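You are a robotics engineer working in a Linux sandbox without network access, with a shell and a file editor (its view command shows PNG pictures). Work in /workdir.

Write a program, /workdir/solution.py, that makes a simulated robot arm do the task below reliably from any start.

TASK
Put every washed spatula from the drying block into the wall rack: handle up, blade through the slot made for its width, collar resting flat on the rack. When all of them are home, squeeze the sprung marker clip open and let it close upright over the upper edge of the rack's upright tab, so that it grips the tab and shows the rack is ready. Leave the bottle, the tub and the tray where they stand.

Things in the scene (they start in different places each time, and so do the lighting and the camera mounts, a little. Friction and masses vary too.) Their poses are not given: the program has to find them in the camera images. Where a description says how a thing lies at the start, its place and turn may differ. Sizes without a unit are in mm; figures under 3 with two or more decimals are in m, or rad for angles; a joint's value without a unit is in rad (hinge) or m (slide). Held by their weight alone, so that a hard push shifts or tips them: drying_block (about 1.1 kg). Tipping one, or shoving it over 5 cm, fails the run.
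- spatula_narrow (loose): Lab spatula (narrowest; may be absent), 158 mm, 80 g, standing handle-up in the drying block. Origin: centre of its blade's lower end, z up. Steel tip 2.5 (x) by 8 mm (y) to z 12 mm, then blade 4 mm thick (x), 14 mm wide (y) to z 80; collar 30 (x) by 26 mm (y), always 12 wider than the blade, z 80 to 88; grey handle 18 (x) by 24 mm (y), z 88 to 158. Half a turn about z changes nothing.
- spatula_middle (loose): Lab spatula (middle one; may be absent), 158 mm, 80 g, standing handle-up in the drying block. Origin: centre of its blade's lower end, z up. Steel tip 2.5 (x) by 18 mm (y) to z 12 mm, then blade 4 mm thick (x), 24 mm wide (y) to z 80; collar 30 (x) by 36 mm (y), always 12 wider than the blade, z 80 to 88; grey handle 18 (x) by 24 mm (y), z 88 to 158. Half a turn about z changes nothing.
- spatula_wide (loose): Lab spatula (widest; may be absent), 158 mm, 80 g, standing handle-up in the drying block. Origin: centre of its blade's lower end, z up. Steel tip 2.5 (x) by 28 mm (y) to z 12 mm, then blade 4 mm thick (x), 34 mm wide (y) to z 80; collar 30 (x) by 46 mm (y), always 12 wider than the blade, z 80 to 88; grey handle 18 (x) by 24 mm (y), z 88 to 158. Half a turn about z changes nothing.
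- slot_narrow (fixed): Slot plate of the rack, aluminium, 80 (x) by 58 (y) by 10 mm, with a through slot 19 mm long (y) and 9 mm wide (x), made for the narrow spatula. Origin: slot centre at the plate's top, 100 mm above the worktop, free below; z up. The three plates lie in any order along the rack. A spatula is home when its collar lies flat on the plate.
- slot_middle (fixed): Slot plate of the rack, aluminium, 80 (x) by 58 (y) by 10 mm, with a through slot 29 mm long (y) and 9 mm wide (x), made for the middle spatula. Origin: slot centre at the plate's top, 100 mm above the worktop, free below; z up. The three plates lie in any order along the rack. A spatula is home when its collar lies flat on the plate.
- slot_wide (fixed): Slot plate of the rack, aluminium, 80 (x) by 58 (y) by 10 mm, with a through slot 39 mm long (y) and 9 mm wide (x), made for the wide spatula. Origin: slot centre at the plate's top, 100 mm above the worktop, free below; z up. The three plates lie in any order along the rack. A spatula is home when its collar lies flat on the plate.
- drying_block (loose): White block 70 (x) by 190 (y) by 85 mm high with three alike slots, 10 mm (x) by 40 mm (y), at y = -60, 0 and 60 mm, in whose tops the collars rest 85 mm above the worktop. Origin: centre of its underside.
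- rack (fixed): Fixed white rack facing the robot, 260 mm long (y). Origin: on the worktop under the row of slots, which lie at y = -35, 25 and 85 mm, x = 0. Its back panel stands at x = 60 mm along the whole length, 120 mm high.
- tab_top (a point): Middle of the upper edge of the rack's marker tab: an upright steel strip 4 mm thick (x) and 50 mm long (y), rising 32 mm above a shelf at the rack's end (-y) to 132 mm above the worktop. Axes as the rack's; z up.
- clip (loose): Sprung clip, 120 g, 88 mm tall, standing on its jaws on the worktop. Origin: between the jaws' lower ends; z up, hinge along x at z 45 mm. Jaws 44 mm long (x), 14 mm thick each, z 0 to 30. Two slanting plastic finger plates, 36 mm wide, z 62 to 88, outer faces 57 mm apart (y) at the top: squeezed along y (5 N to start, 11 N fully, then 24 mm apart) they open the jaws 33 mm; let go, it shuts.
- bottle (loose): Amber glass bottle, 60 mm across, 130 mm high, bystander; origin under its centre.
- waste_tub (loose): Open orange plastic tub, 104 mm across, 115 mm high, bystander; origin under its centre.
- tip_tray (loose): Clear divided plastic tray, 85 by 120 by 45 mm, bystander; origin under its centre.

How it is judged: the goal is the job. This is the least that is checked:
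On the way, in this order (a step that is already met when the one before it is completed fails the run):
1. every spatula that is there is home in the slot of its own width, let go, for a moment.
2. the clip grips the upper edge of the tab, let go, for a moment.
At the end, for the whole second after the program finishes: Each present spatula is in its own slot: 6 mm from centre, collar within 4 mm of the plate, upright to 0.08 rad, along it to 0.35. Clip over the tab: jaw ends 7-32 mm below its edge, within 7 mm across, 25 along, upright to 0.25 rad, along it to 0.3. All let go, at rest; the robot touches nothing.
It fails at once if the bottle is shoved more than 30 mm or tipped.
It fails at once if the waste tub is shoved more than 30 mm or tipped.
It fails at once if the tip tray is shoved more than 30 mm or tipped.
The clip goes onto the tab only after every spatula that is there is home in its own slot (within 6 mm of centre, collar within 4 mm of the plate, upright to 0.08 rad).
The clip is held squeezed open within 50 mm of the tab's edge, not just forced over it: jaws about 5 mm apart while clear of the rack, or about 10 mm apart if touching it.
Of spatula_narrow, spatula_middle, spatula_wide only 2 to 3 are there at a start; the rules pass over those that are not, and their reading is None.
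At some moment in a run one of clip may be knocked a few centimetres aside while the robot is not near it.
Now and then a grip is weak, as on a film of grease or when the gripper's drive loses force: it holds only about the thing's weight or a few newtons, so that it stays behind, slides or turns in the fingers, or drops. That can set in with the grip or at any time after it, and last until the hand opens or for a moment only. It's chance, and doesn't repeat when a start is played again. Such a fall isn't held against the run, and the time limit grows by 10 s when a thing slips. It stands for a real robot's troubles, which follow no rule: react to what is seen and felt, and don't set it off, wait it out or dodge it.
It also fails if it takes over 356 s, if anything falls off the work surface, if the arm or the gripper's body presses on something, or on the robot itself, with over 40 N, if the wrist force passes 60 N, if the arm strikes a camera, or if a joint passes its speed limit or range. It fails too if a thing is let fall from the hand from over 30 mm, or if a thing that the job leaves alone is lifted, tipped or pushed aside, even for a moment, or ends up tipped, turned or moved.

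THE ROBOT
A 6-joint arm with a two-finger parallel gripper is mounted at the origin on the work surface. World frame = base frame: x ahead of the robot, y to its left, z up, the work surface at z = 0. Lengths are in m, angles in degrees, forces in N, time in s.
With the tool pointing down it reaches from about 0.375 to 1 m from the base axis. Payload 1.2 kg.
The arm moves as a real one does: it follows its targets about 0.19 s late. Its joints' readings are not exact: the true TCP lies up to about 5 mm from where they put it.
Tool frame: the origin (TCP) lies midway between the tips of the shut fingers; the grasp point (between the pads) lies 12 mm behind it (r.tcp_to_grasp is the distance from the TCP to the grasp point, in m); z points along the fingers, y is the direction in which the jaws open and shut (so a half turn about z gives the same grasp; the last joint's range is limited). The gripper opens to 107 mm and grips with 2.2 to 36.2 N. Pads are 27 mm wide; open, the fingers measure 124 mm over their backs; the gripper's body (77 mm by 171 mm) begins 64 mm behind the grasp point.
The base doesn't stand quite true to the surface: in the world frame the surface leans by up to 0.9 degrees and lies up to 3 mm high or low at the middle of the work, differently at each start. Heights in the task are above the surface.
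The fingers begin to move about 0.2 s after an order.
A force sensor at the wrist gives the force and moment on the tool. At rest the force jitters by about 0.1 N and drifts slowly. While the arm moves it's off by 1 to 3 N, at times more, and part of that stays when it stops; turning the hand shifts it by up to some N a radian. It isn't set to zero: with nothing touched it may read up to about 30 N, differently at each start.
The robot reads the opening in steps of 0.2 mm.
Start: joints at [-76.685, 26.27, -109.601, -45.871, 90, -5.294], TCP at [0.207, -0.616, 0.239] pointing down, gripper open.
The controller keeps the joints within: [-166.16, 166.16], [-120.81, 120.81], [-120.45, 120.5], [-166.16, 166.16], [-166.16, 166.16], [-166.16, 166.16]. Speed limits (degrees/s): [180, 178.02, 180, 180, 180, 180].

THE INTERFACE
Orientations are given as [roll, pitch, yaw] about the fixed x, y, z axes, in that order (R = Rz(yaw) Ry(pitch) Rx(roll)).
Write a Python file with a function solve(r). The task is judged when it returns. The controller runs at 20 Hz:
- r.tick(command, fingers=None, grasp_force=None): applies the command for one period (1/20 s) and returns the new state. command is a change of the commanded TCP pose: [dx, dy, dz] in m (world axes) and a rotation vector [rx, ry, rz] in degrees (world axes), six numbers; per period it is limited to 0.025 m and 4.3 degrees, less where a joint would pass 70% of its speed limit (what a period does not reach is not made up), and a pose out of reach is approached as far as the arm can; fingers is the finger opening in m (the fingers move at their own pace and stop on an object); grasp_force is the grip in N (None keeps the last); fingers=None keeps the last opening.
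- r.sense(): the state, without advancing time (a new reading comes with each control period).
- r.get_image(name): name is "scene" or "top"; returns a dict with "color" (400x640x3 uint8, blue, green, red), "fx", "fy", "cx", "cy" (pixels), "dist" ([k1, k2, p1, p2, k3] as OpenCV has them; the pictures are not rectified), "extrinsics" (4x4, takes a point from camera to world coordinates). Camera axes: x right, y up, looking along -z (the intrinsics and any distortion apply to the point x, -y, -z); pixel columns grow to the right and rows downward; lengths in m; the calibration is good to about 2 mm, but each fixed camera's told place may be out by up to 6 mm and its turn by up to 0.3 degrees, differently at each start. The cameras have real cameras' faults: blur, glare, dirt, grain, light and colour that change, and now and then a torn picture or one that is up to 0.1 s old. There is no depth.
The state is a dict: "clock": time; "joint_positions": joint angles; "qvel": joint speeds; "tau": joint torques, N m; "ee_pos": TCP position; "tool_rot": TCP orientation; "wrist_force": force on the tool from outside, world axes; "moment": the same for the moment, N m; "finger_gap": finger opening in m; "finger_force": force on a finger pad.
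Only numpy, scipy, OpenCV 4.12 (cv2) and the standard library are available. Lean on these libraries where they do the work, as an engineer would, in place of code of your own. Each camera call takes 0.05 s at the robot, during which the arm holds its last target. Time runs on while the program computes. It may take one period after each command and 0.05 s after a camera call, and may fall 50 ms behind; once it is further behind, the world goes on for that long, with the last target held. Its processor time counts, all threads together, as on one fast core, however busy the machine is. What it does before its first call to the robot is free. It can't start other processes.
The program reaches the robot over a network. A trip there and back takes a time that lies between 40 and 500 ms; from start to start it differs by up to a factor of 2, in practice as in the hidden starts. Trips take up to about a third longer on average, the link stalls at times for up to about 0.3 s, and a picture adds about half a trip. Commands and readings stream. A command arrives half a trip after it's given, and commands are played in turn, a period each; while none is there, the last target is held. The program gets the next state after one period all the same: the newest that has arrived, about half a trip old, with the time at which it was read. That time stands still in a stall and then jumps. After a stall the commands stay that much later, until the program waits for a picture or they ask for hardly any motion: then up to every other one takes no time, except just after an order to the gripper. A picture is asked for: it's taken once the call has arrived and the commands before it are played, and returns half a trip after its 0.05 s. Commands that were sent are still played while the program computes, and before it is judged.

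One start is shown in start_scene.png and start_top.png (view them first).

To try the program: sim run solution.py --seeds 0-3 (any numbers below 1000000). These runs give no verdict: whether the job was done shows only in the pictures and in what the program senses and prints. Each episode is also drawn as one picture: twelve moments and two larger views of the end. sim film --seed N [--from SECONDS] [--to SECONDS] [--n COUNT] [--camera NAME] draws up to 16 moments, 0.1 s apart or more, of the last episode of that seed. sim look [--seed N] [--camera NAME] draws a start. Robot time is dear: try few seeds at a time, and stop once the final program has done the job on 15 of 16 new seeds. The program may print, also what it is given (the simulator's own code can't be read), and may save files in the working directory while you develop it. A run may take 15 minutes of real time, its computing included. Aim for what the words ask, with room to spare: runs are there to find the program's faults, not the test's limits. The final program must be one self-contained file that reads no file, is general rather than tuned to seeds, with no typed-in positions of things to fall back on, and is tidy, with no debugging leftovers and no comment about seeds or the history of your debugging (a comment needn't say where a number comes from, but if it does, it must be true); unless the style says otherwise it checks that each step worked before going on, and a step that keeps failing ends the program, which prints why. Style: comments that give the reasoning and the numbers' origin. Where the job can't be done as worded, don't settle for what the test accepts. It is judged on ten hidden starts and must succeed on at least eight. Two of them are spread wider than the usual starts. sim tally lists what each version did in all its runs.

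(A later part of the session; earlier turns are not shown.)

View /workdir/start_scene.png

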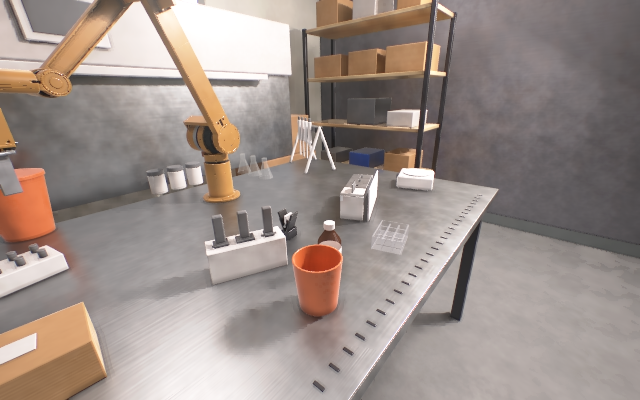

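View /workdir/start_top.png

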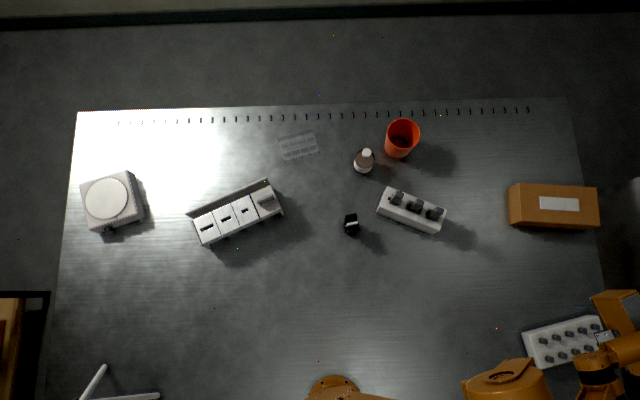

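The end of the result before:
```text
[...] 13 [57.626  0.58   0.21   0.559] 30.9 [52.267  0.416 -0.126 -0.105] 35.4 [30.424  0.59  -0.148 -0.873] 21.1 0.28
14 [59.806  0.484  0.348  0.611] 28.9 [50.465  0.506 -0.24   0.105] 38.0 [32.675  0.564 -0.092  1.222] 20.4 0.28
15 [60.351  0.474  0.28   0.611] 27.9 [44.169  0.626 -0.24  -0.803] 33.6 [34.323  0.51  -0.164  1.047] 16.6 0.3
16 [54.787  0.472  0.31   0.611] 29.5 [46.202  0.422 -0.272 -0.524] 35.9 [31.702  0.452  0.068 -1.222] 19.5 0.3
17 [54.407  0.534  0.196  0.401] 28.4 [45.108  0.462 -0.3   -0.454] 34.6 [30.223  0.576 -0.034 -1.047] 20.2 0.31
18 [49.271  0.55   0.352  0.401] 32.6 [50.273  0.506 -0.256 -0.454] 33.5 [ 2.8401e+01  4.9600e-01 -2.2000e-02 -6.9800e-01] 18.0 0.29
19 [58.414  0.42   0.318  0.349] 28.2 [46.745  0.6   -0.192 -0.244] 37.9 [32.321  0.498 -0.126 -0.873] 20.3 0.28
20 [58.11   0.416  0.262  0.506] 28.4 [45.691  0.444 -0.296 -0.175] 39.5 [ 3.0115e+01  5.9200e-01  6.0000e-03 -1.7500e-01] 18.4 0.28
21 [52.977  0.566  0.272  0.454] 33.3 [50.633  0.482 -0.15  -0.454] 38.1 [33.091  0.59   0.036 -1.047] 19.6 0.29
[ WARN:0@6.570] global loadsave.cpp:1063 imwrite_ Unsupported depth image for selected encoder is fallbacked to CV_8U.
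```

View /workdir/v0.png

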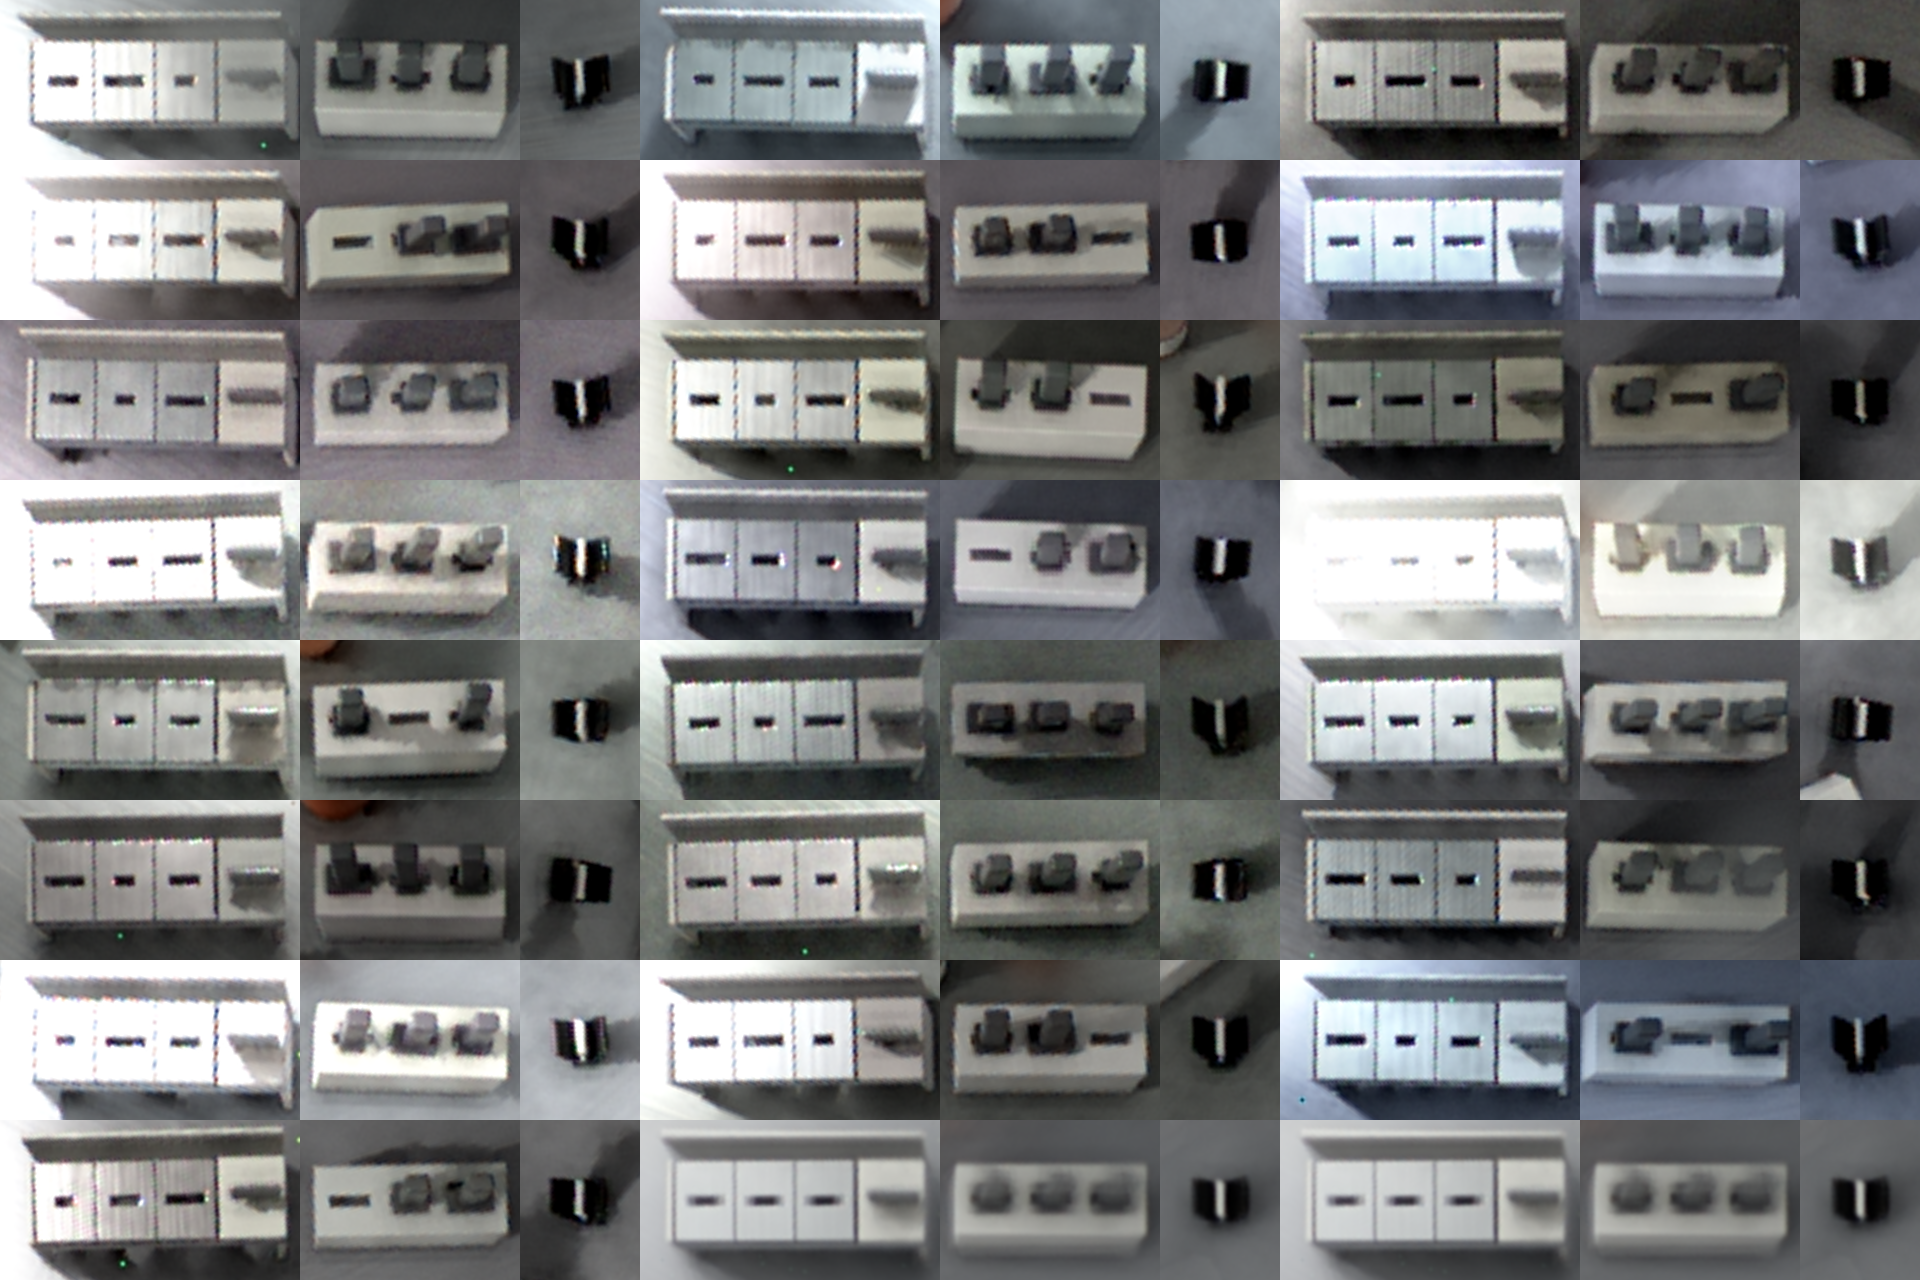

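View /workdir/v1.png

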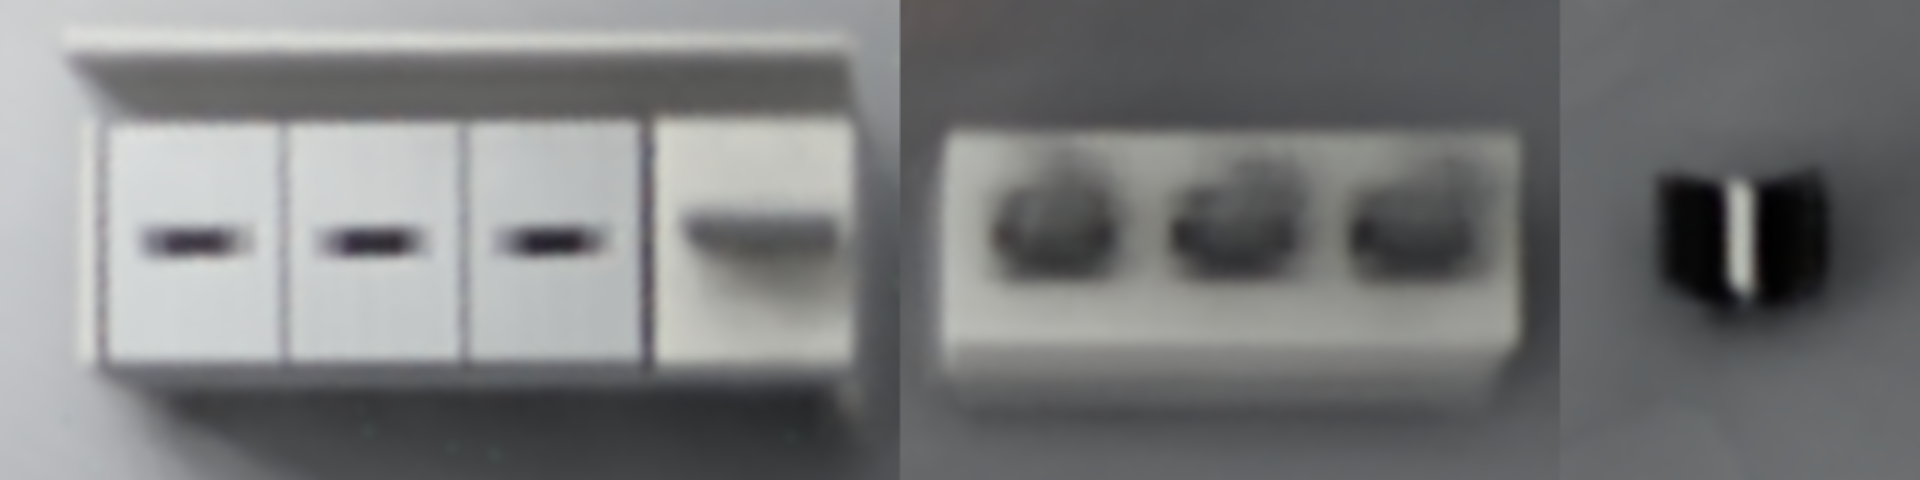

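```bash
cd /workdir; cat > e1.py <<'E'
import numpy as np, pickle, cv2
from scipy.spatial.transform import Rotation as Rot
def down(yaw): return Rot.from_euler('xyz',[np.pi,0,yaw])
class A:
    def __init__(s,r):
        s.r=r; s.s=r.sense(); s.p=s.s['ee_pos'].copy(); s.R=Rot.from_euler('xyz',s.s['tool_rot'],degrees=True); s.log=[]; s.marks=[]; s.im={}
    def tick(s,p=None,R=None,**k):
        p=s.p if p is None else p; R=s.R if R is None else R
        s.s=s.r.tick(np.r_[p-s.p,(R*s.R.inv()).as_rotvec(degrees=True)],**k); s.p=np.array(p); s.R=R
        s.log.append(dict(s.s,cmd=s.p.copy(),rot=R.as_euler('xyz',degrees=True)))
    def wait(s,t,**k):
        for i in range(int(t*20)): s.tick(**k); k={}
    def move(s,p,R=None,v=.25,w=50):
        R=s.R if R is None else R; p0,R0=s.p,s.R; rv=(R*R0.inv()).as_rotvec(); p=np.array(p)
        n=int(max(np.linalg.norm(p-p0)/v*1.5,np.degrees(np.linalg.norm(rv))/w*1.5,.3)*20)
        for i in range(1,n+1):
            u=i/n; u=u*u*(3-2*u); s.tick(p0+(p-p0)*u,Rot.from_rotvec(rv*u)*R0)
    def mark(s,n,pic=False):
        s.marks.append((n,len(s.log))); q=s.s
        print(n,len(s.log),round(q['clock'],1),'err',np.round((q['ee_pos']-s.p)*1e3,2),'p',s.p.round(4),'F',q['wrist_force'].round(2),'gap',round(q['finger_gap']*1e3,1),round(q['finger_force'],1))
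        if pic: s.im[n]=[s.r.get_image(c) for c in('scene','top')]
    def touch(s,v,lim,dist):
        s.wait(1); f0=s.s['wrist_force'][2]
        for i in range(int(dist/v*20)):
            s.tick(s.p-[0,0,v/20])
            if s.s['wrist_force'][2]-f0>lim: break
        s.wait(1)
def at(p,x,y,z): return np.array([p[0]+x*np.cos(p[2])-y*np.sin(p[2]),p[1]+x*np.sin(p[2])+y*np.cos(p[2]),z])
def solve(r):
    rk,bk,ck=pickle.load(open('coarse.pkl','rb'))[0]
    a=A(r)
    try:
        a.wait(1); a.mark('start')
        a.move([.45,-.35,.33],down(-1.2)); a.move(at(rk,0,-.1,.3),down(rk[2]-np.pi/2)); a.wait(1.5,fingers=.05,grasp_force=3); a.mark('above')
        a.move(at(rk,0,-.1,.118),v=.1); a.wait(1.5); a.mark('tab',1)
        a.wait(2.5,fingers=0); a.mark('closed')
        a.wait(1.5,fingers=.05); a.move(at(rk,.008,-.1,.118)); a.wait(1); a.mark('off8'); a.wait(2.5,fingers=0); a.mark('closed8')
        a.wait(1.5,fingers=.05); a.move(at(rk,-.008,-.1,.118)); a.wait(1); a.mark('off-8'); a.wait(2.5,fingers=0); a.mark('closed-8')
        a.wait(1.5,fingers=.09); a.move(at(rk,0,-.1,.16)); a.move(a.p,down(rk[2])); a.move(at(rk,0,-.1,.118),v=.1);a.wait(1); a.mark('y'); a.wait(2.5,fingers=0); a.mark('closedy')
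        a.wait(1.5,fingers=.09); a.move(at(rk,0,-.1,.16)); a.wait(1.5,fingers=0); a.move(at(rk,-.022,.025,.16)); a.move(at(rk,-.022,.025,.115)); a.mark('probe')
        a.touch(.005,4,.03); a.mark('touched'); a.move(a.p+[0,0,.004]); a.wait(1); a.mark('off'); a.move(a.p+[0,0,.2])
        a.wait(.1,fingers=.06); a.move(at(bk,0,.06,.3),down(bk[2]+np.pi/2)); a.move(at(bk,0,.06,.125),v=.1); a.wait(1); a.mark('spat',1)
        a.wait(2.5,fingers=0,grasp_force=3); a.mark('soft'); a.wait(1.5,fingers=0,grasp_force=30); a.mark('hard')
        p=a.p.copy(); a.move(p+[0,0,.11],v=.06); a.wait(1); a.mark('lifted',1); a.move(p+[0,0,.2])
        a.move([.78,-.40,.36],down(-.87+np.pi/2)); a.wait(1); a.mark('show',1); a.move(a.p,down(-.87)); a.wait(1); a.mark('show2',1)
        a.move(p+[0,0,.2],down(bk[2]+np.pi/2)); a.move(p+[0,0,.09]); a.touch(.012,5,.091); a.mark('back'); a.wait(1,fingers=.08); a.move(p+[0,0,.15])
        a.move(at(ck,0,0,.27),down(ck[2])); a.wait(.1,fingers=.095); a.move(at(ck,0,0,.066),v=.1); a.wait(1); a.mark('clip',1)
        a.wait(2.5,fingers=0,grasp_force=3); a.mark('soft'); a.wait(2.5,fingers=0,grasp_force=20); a.mark('hardc',1)
        a.move(a.p+[0,0,.25],v=.1); a.wait(1); a.mark('clipup'); a.move([.8,-.40,.32],down(-.87)); a.wait(1); a.mark('showc',1);a.move(a.p,down(-.87+np.pi/2)); a.wait(1); a.mark('showc2',1)
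    finally:
        pickle.dump((a.log,a.marks,a.im),open('e1.pkl','wb'))
E
sim run e1.py --seeds 0; python3 -c "import matplotlib"
```

```text
seed 0: ran (115.49 s)
  peaks (forces smoothed over 0.04 s; joint_speed as a share of its limit): {'wrist_N': 0.95, 'joint_speed': 0.35}
  printed:
    start 20 0.9 err [-0.01  0.01 -0.02] p [ 0.2073 -0.6157  0.2379] F [ 2.84  5.58 -9.23] gap 106.7 0.0
    above 170 8.4 err [ 27.57 -10.38  24.58] p [0.5022 0.286  0.3   ] F [ 3.23  5.5  -9.53] gap 49.9 0.0
    tab 254 12.6 err [32.41 -7.91 25.98] p [0.5022 0.286  0.118 ] F [ 3.02  5.63 -9.23] gap 49.9 0.0
    closed 304 15.7 err [32.42 -7.91 25.98] p [0.5022 0.286  0.118 ] F [ 3.02  5.71 -9.28] gap 0.5 0.0
    off8 360 18.5 err [32.3  -7.76 25.96] p [0.5097 0.2888 0.118 ] F [ 2.84  5.51 -9.02] gap 49.9 0.0
    closed8 410 21.0 err [32.41 -7.91 25.97] p [0.5097 0.2888 0.118 ] F [ 2.85  5.75 -9.25] gap 0.5 0.0
    off-8 466 23.8 err [38.19 -4.96 27.44] p [0.4947 0.2833 0.118 ] F [ 2.8   5.73 -9.25] gap 49.9 0.0
    closed-8 516 26.3 err [38.17 -4.97 27.47] p [0.4947 0.2833 0.118 ] F [ 2.97  5.68 -9.62] gap 0.5 0.0
    y 637 32.4 err [38.26 -4.95 27.83] p [0.5022 0.286  0.118 ] F [ 2.51  5.24 -9.19] gap 89.9 0.0
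    closedy 687 34.9 err [38.16 -4.94 27.47] p [0.5022 0.286  0.118 ] F [ 2.2   5.2  -9.01] gap 0.5 0.0
    probe 774 39.2 err [ 44.48 -15.55  73.22] p [0.4388 0.396  0.115 ] F [ 0.45  6.72 -9.4 ] gap 0.5 0.0
    touched 934 47.2 err [38.17 -4.96 27.48] p [0.4388 0.396  0.085 ] F [ 2.21  5.12 -9.16] gap 0.5 0.0
    off 960 48.5 err [38.15 -4.98 27.43] p [0.4388 0.396  0.089 ] F [ 2.32  5.2  -9.39] gap 0.5 0.0
    spat 1143 57.7 err [38.18 -4.99 27.54] p [ 0.537  -0.3118  0.125 ] F [ 1.94  5.03 -8.98] gap 60.0 0.0
    soft 1193 60.8 err [38.16 -4.97 27.46] p [ 0.537  -0.3118  0.125 ] F [ 2.03  5.37 -8.87] gap 0.5 0.0
    hard 1223 62.3 err [38.16 -4.97 27.46] p [ 0.537  -0.3118  0.125 ] F [ 2.47  5.27 -8.98] gap 0.5 0.0
    lifted 1298 66.0 err [38.15 -4.96 27.43] p [ 0.537  -0.3118  0.235 ] F [ 2.33  5.43 -9.14] gap 0.5 0.0
    show 1359 69.7 err [38.09 -4.95 27.55] p [ 0.78 -0.4   0.36] F [ 2.2   5.19 -9.38] gap 0.5 0.0
    show2 1433 74.0 err [38.15 -4.99 27.45] p [ 0.78 -0.4   0.36] F [ 2.77  5.75 -9.12] gap 0.5 0.0
    back 1683 87.3 err [38.17 -4.98 27.54] p [ 0.537  -0.3118  0.1244] F [ 2.24  5.21 -9.11] gap 0.5 0.0
    clip 1829 94.5 err [ 83.18 -12.95  45.02] p [ 0.508 -0.1    0.066] F [ 2.4   5.67 -9.01] gap 95.1 0.0
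    soft 1879 97.7 err [ 83.14 -12.95  44.88] p [ 0.508 -0.1    0.066] F [ 2.38  5.62 -8.88] gap 0.5 0.0
    hardc 1929 100.2 err [ 83.15 -12.96  44.88] p [ 0.508 -0.1    0.066] F [ 2.39  5.49 -9.14] gap 0.5 0.0
    clipup 2024 105.6 err [ 83.17 -12.95  44.88] p [ 0.508 -0.1    0.316] F [ 2.59  5.3  -9.03] gap 0.5 0.0
    showc 2094 109.1 err [ 82.97 -13.23  45.15] p [ 0.8  -0.4   0.32] F [ 2.49  5.91 -9.34] gap 0.5 0.0
    showc2 2168 113.4 err [ 83.21 -12.85  44.88] p [ 0.8  -0.4   0.32] F [ 2.44  5.32 -9.15] gap 0.5 0.0
seed 0 drawn, picture: /workdir/pics/film_23_0.png
1 run
Traceback (most recent call last):
  File "<string>", line 1, in <module>
    import matplotlib
ModuleNotFoundError: No module named 'matplotlib'
```

```bash
cd /workdir; python3 - <<'E'
import pickle,numpy as np
np.set_printoptions(suppress=True,linewidth=200,precision=2)
L,M,I=pickle.load(open('e1.pkl','rb'))
for i in list(range(0,260,6))+list(range(1700,1830,5)):
    s=L[i]; print(i,round(s['clock'],2),s['joint_positions'].round(1),(s['ee_pos']*1e3).round(),(s['cmd']*1e3).round(),s['tool_rot'].round(1),s['rot'].round(1)[2],s['wrist_force'].round(1))
E
```

View /workdir/pics/film_23_0.png

```text
0 0.0 [ -76.7   26.3 -109.6  -45.8   90.    -5.3] [ 207. -616.  238.] [ 207. -616.  238.] [-180.     0.1  -71.4] -71.4 [ 2.9  5.5 -9.3]
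6 0.26 [ -76.7   26.3 -109.6  -45.8   90.    -5.3] [ 207. -616.  238.] [ 207. -616.  238.] [-180.     0.1  -71.4] -71.4 [ 2.9  5.7 -9.2]
12 0.55 [ -76.7   26.3 -109.6  -45.8   90.    -5.3] [ 207. -616.  238.] [ 207. -616.  238.] [-180.     0.1  -71.4] -71.4 [ 2.9  5.3 -9.4]
18 0.83 [ -76.7   26.3 -109.6  -45.8   90.    -5.3] [ 207. -616.  238.] [ 207. -616.  238.] [-180.     0.1  -71.4] -71.4 [ 2.9  5.5 -9.1]
24 1.16 [ -76.7   26.3 -109.6  -45.8   90.    -5.3] [ 207. -616.  238.] [ 216. -606.  241.] [-180.     0.1  -71.4] -71.3 [ 2.9  5.3 -9.4]
30 1.46 [ -76.2   25.9 -110.   -45.8   90.    -4.8] [ 212. -610.  240.] [ 245. -574.  252.] [-180.     0.1  -71.4] -71.0 [  2.6   5.1 -10.2]
36 1.77 [ -73.3   23.6 -112.   -45.6   90.    -2.2] [ 238. -583.  250.] [ 288. -527.  268.] [180.   -0.  -71.1] -70.5 [ 2.2  6.9 -9.9]
42 2.06 [ -69.    20.7 -114.1  -44.8   90.     1.7] [ 273. -545.  263.] [ 337. -474.  287.] [-180.    -0.   -70.7] -70.0 [ 3.1  5.6 -9.1]
48 2.34 [ -63.2   17.5 -115.7  -43.3   90.     6.9] [ 318. -497.  281.] [ 385. -422.  305.] [-180.    -0.1  -70.2] -69.5 [ 3.5  6.8 -9.3]
54 2.62 [ -56.8   14.8 -116.3  -41.2   90.    12.8] [ 363. -446.  298.] [ 424. -379.  320.] [-180.    -0.1  -69.7] -69.0 [ 3.3  4.9 -9.3]
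60 2.97 [ -49.7   12.7 -115.7  -38.5   90.    19.4] [ 412. -392.  316.] [ 447. -354.  329.] [-180.    -0.1  -69.1] -68.8 [ 3.5  6.2 -8.1]
66 3.27 [ -45.4   12.  -114.6  -36.7   90.    23.4] [ 440. -361.  327.] [ 450. -347.  330.] [-180.    -0.1  -68.8] -68.8 [ 3.4  5.7 -8.5]
72 3.56 [ -44.    11.8 -114.3  -36.2   90.    24.8] [ 449. -350.  330.] [ 452. -325.  329.] [180.   -0.1 -68.8] -68.8 [ 3.   4.8 -9.6]
78 3.83 [ -42.8   11.1 -115.2  -36.4   90.    26. ] [ 451. -337.  330.] [ 455. -285.  327.] [180.   -0.1 -68.8] -68.9 [ 3.4  5.  -8.8]
84 4.17 [ -39.6    9.4 -117.8  -37.3   89.9   29.3] [ 455. -298.  328.] [ 460. -231.  324.] [180.   -0.1 -68.9] -69.0 [ 2.8  3.9 -9. ]
90 4.45 [ -35.4    7.6 -120.   -37.6   89.9   33.6] [ 461. -254.  328.] [ 465. -166.  321.] [179.9  -0.  -68.9] -69.1 [  3.5   6.4 -10.5]
96 4.77 [ -28.8    6.1 -120.4  -35.9   89.9   40.2] [ 477. -194.  334.] [471. -94. 318.] [179.6   0.4 -69.1] -69.3 [ 1.2  3.3 -8.8]
102 5.06 [ -21.6    5.1 -120.4  -34.5   90.    47.6] [ 491. -130.  339.] [477. -19. 314.] [179.2   0.7 -69.2] -69.4 [  2.7   4.  -10.5]
108 5.36 [ -13.3    4.8 -120.4  -33.9   90.2   56. ] [503. -57. 340.] [483.  55. 311.] [179.    0.9 -69.3] -69.5 [ 2.8  5.8 -8.7]
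114 5.67 [  -4.7    5.4 -120.3  -34.3   90.4   64.8] [509.  20. 337.] [489. 125. 308.] [178.9   0.9 -69.5] -69.7 [ 4.2  5.8 -7.9]
120 5.97 [   3.4    7.1 -118.9  -34.7   90.6   73. ] [515.  93. 334.] [494. 187. 305.] [178.9   0.9 -69.6] -69.8 [ 3.7  4.5 -8.2]
126 6.27 [  10.1    9.2 -116.8  -34.8   90.7   79.8] [520. 156. 331.] [498. 237. 302.] [178.9   0.9 -69.7] -69.9 [ 1.   4.5 -9.1]
132 6.57 [  15.4   11.6 -114.3  -34.8   90.9   85.2] [524. 210. 329.] [501. 271. 301.] [179.    0.9 -69.8] -70.0 [ 1.3  4.  -9.8]
138 6.87 [  19.1   13.7 -111.9  -34.4   91.    89. ] [528. 250. 326.] [502. 286. 300.] [178.9   1.  -69.9] -70.0 [ 3.1  5.7 -7.8]
144 7.17 [  21.    14.8 -110.5  -34.2   91.    90.9] [529. 271. 325.] [502. 286. 300.] [178.9   1.  -70. ] -70.0 [ 3.   6.5 -8.1]
150 7.47 [  21.3   15.  -110.2  -34.2   91.    91.3] [530. 275. 325.] [502. 286. 300.] [178.9   1.  -70. ] -70.0 [ 2.8  5.3 -9.4]
156 7.77 [  21.3   15.  -110.2  -34.2   91.    91.3] [530. 276. 325.] [502. 286. 300.] [178.9   1.  -70. ] -70.0 [ 3.1  5.5 -9.4]
162 8.06 [  21.4   15.1 -110.2  -34.2   91.    91.3] [530. 276. 325.] [502. 286. 300.] [178.9   1.  -70. ] -70.0 [ 3.2  5.5 -9.6]
168 8.38 [  21.4   15.1 -110.2  -34.2   91.    91.3] [530. 276. 325.] [502. 286. 300.] [178.9   1.  -70. ] -70.0 [ 3.2  5.6 -9.8]
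174 8.68 [  21.4   15.1 -110.2  -34.2   91.    91.3] [530. 276. 325.] [502. 286. 296.] [178.9   1.  -70. ] -70.0 [ 3.   5.5 -9.5]
180 8.97 [  21.4   15.2 -110.4  -34.6   91.    91.3] [530. 276. 322.] [502. 286. 280.] [178.9   1.  -70. ] -70.0 [ 2.3  4.7 -8.5]
186 9.24 [  21.4   16.  -111.4  -36.3   91.    91.4] [530. 276. 311.] [502. 286. 257.] [178.9   1.  -70. ] -70.0 [ 2.9  5.8 -9.6]
192 9.54 [  21.4   17.6 -113.   -39.5   91.    91.3] [530. 276. 290.] [502. 286. 229.] [178.9   1.  -70. ] -70.0 [  3.3   5.6 -10.3]
198 9.84 [  21.4   19.8 -115.   -43.7   91.    91.3] [530. 276. 264.] [502. 286. 199.] [178.9   1.  -70. ] -70.0 [ 2.8  5.9 -8.4]
204 10.18 [  21.4   22.7 -117.2  -48.8   91.    91.3] [530. 276. 231.] [502. 286. 170.] [178.9   1.  -70. ] -70.0 [ 2.5  6.6 -9.1]
210 10.46 [  21.4   25.5 -118.8  -53.2   91.    91.3] [530. 276. 203.] [502. 286. 145.] [178.9   1.  -70. ] -70.0 [  3.1   5.9 -10. ]
216 10.76 [  21.4   28.3 -120.1  -57.2   91.    91.4] [530. 276. 177.] [502. 286. 126.] [178.8   1.  -70. ] -70.0 [ 2.   4.6 -8.2]
222 11.06 [  21.4   30.6 -120.4  -59.7   91.    91.4] [533. 277. 157.] [502. 286. 118.] [178.7   1.  -70. ] -70.0 [ 3.4  5.7 -9.1]
228 11.37 [  21.4   32.  -120.4  -61.1   91.    91.4] [534. 278. 146.] [502. 286. 118.] [178.7   1.  -70. ] -70.0 [ 2.4  5.4 -9.3]
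234 11.66 [  21.4   32.2 -120.4  -61.3   91.    91.4] [535. 278. 144.] [502. 286. 118.] [178.7   1.  -70. ] -70.0 [ 2.8  5.5 -8.9]
240 11.97 [  21.4   32.2 -120.4  -61.4   91.    91.4] [535. 278. 144.] [502. 286. 118.] [178.7   1.  -70. ] -70.0 [ 3.   5.3 -9.4]
246 12.25 [  21.4   32.2 -120.4  -61.4   91.    91.4] [535. 278. 144.] [502. 286. 118.] [178.7   1.  -70. ] -70.0 [ 3.1  5.7 -9.3]
252 12.55 [  21.4   32.2 -120.4  -61.4   91.    91.4] [535. 278. 144.] [502. 286. 118.] [178.7   1.  -70. ] -70.0 [ 3.   5.6 -9.2]
258 13.47 [  21.4   32.2 -120.4  -61.4   91.    91.4] [535. 278. 144.] [502. 286. 118.] [178.7   1.  -70. ] -70.0 [ 2.9  5.5 -9.4]
1700 88.17 [ -33.6   34.9 -113.2  -59.1   88.4  -61.6] [ 575. -317.  152.] [ 537. -312.  124.] [178.4   0.9  28. ] 28.0 [ 2.1  4.9 -9.3]
1705 88.42 [ -33.6   34.9 -113.2  -59.1   88.4  -61.6] [ 575. -317.  152.] [ 537. -312.  136.] [178.4   0.9  28. ] 28.0 [ 2.1  5.1 -9.1]
1710 88.67 [ -33.6   34.7 -113.2  -58.6   88.4  -61.6] [ 574. -316.  153.] [ 537. -312.  187.] [178.6   1.   28. ] 28.0 [  2.7   5.1 -10.1]
1715 88.92 [ -33.6   31.6 -111.9  -54.3   88.4  -61.6] [ 575. -317.  185.] [ 537. -312.  247.] [178.5   1.   28. ] 28.0 [  0.5   4.6 -10. ]
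1720 89.17 [ -33.6   26.7 -109.1  -46.8   88.4  -61.6] [ 576. -317.  240.] [ 537. -312.  275.] [178.3   0.9  28. ] 28.0 [ 0.6  5.  -7.8]
1725 89.41 [ -33.6   23.  -106.1  -40.3   88.4  -61.6] [ 576. -317.  288.] [ 534. -290.  274.] [178.2   0.8  28. ] 24.0 [ 1.3  6.4 -7.6]
1730 89.63 [ -33.3   21.8 -105.4  -38.3   88.4  -60.4] [ 575. -313.  300.] [ 527. -237.  273.] [178.3   0.9  27. ] 14.6 [ 3.1  4.8 -8.7]
1735 89.92 [ -30.6   19.8 -108.4  -38.7   88.3  -50.7] [ 569. -274.  300.] [ 518. -175.  272.] [178.5   1.   20.1] 3.4 [ 2.9  6.8 -8.7]
1740 90.16 [ -26.5   17.4 -112.1  -39.6   88.2  -37.2] [ 562. -221.  300.] [ 511. -122.  271.] [178.5   1.   10.7] -6.0 [ 1.1  5.8 -7.8]
1745 90.42 [ -21.2   15.  -115.7  -40.3   88.2  -20.8] [ 554. -158.  298.] [ 508. -100.  270.] [178.4   1.   -0.4] -10.0 [ 0.2  6.4 -9.4]
1750 90.67 [ -17.6   13.6 -117.7  -40.6   88.3  -10.2] [ 548. -118.  298.] [ 508. -100.  269.] [178.4   1.   -7.5] -10.0 [ 1.2  6.3 -9.2]
1755 90.92 [ -16.5   13.3 -118.2  -40.7   88.3   -6.9] [ 546. -107.  297.] [ 508. -100.  260.] [178.4   1.   -9.7] -10.0 [ 2.1  5.  -9.6]
1760 91.04 [ -16.5   13.3 -118.4  -41.    88.3   -6.5] [ 546. -106.  296.] [ 508. -100.  246.] [178.4   0.9  -9.9] -10.0 [ 2.7  5.1 -9.7]
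1765 91.42 [ -16.4   14.3 -119.3  -42.8   88.3   -6.4] [ 546. -105.  285.] [ 508. -100.  227.] [178.4   0.9 -10. ] -10.0 [ 3.   5.3 -9.2]
1770 91.67 [ -16.4   15.5 -120.2  -44.9   88.3   -6.4] [ 547. -105.  272.] [ 508. -100.  205.] [178.4   1.  -10. ] -10.0 [ 1.9  5.9 -8.7]
1775 91.92 [ -16.3   17.6 -120.4  -47.    88.3   -6.3] [ 553. -106.  255.] [ 508. -100.  181.] [178.4   1.2 -10. ] -10.0 [ 3.3  5.5 -9.8]
1780 92.12 [ -16.3   19.5 -120.4  -48.6   88.3   -6.2] [ 558. -107.  241.] [ 508. -100.  155.] [178.4   1.5 -10. ] -10.0 [ 2.1  5.3 -8.5]
1785 92.38 [ -16.2   22.3 -120.4  -51.1   88.3   -6.1] [ 566. -108.  219.] [ 508. -100.  131.] [178.4   1.8 -10. ] -10.0 [ 1.9  6.1 -8.2]
1790 92.67 [ -16.1   24.7 -120.5  -53.3   88.2   -6. ] [ 572. -110.  200.] [ 508. -100.  109.] [178.4   2.  -10. ] -10.0 [ 2.4  5.1 -8.3]
1795 92.9 [ -16.    27.3 -120.5  -55.6   88.2   -6. ] [ 577. -111.  180.] [ 508. -100.   90.] [178.5   2.3 -10. ] -10.0 [ 1.5  5.5 -9.1]
1800 93.15 [ -16.    30.  -120.5  -58.    88.2   -5.9] [ 583. -111.  159.] [ 508. -100.   76.] [178.5   2.6 -10.1] -10.0 [ 2.6  5.7 -9.2]
1805 93.37 [ -15.9   32.1 -120.5  -60.    88.2   -5.9] [ 586. -112.  142.] [ 508. -100.   67.] [178.5   2.7 -10.1] -10.0 [ 2.6  5.6 -8.7]
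1810 93.67 [ -15.9   34.4 -120.4  -62.2   88.2   -5.8] [ 589. -113.  124.] [ 508. -100.   66.] [178.5   2.8 -10.1] -10.0 [  1.9   5.  -10. ]
1815 93.92 [ -15.9   35.5 -120.4  -63.3   88.2   -5.8] [ 591. -113.  114.] [ 508. -100.   66.] [178.5   2.9 -10.1] -10.0 [ 2.3  4.7 -9.4]
1820 94.17 [ -15.9   35.9 -120.4  -63.7   88.2   -5.8] [ 591. -113.  111.] [ 508. -100.   66.] [178.5   2.9 -10.1] -10.0 [ 2.1  5.3 -8.8]
1825 94.42 [ -15.9   36.  -120.4  -63.7   88.2   -5.8] [ 591. -113.  111.] [ 508. -100.   66.] [178.5   2.9 -10.1] -10.0 [ 2.5  5.6 -9. ]
```

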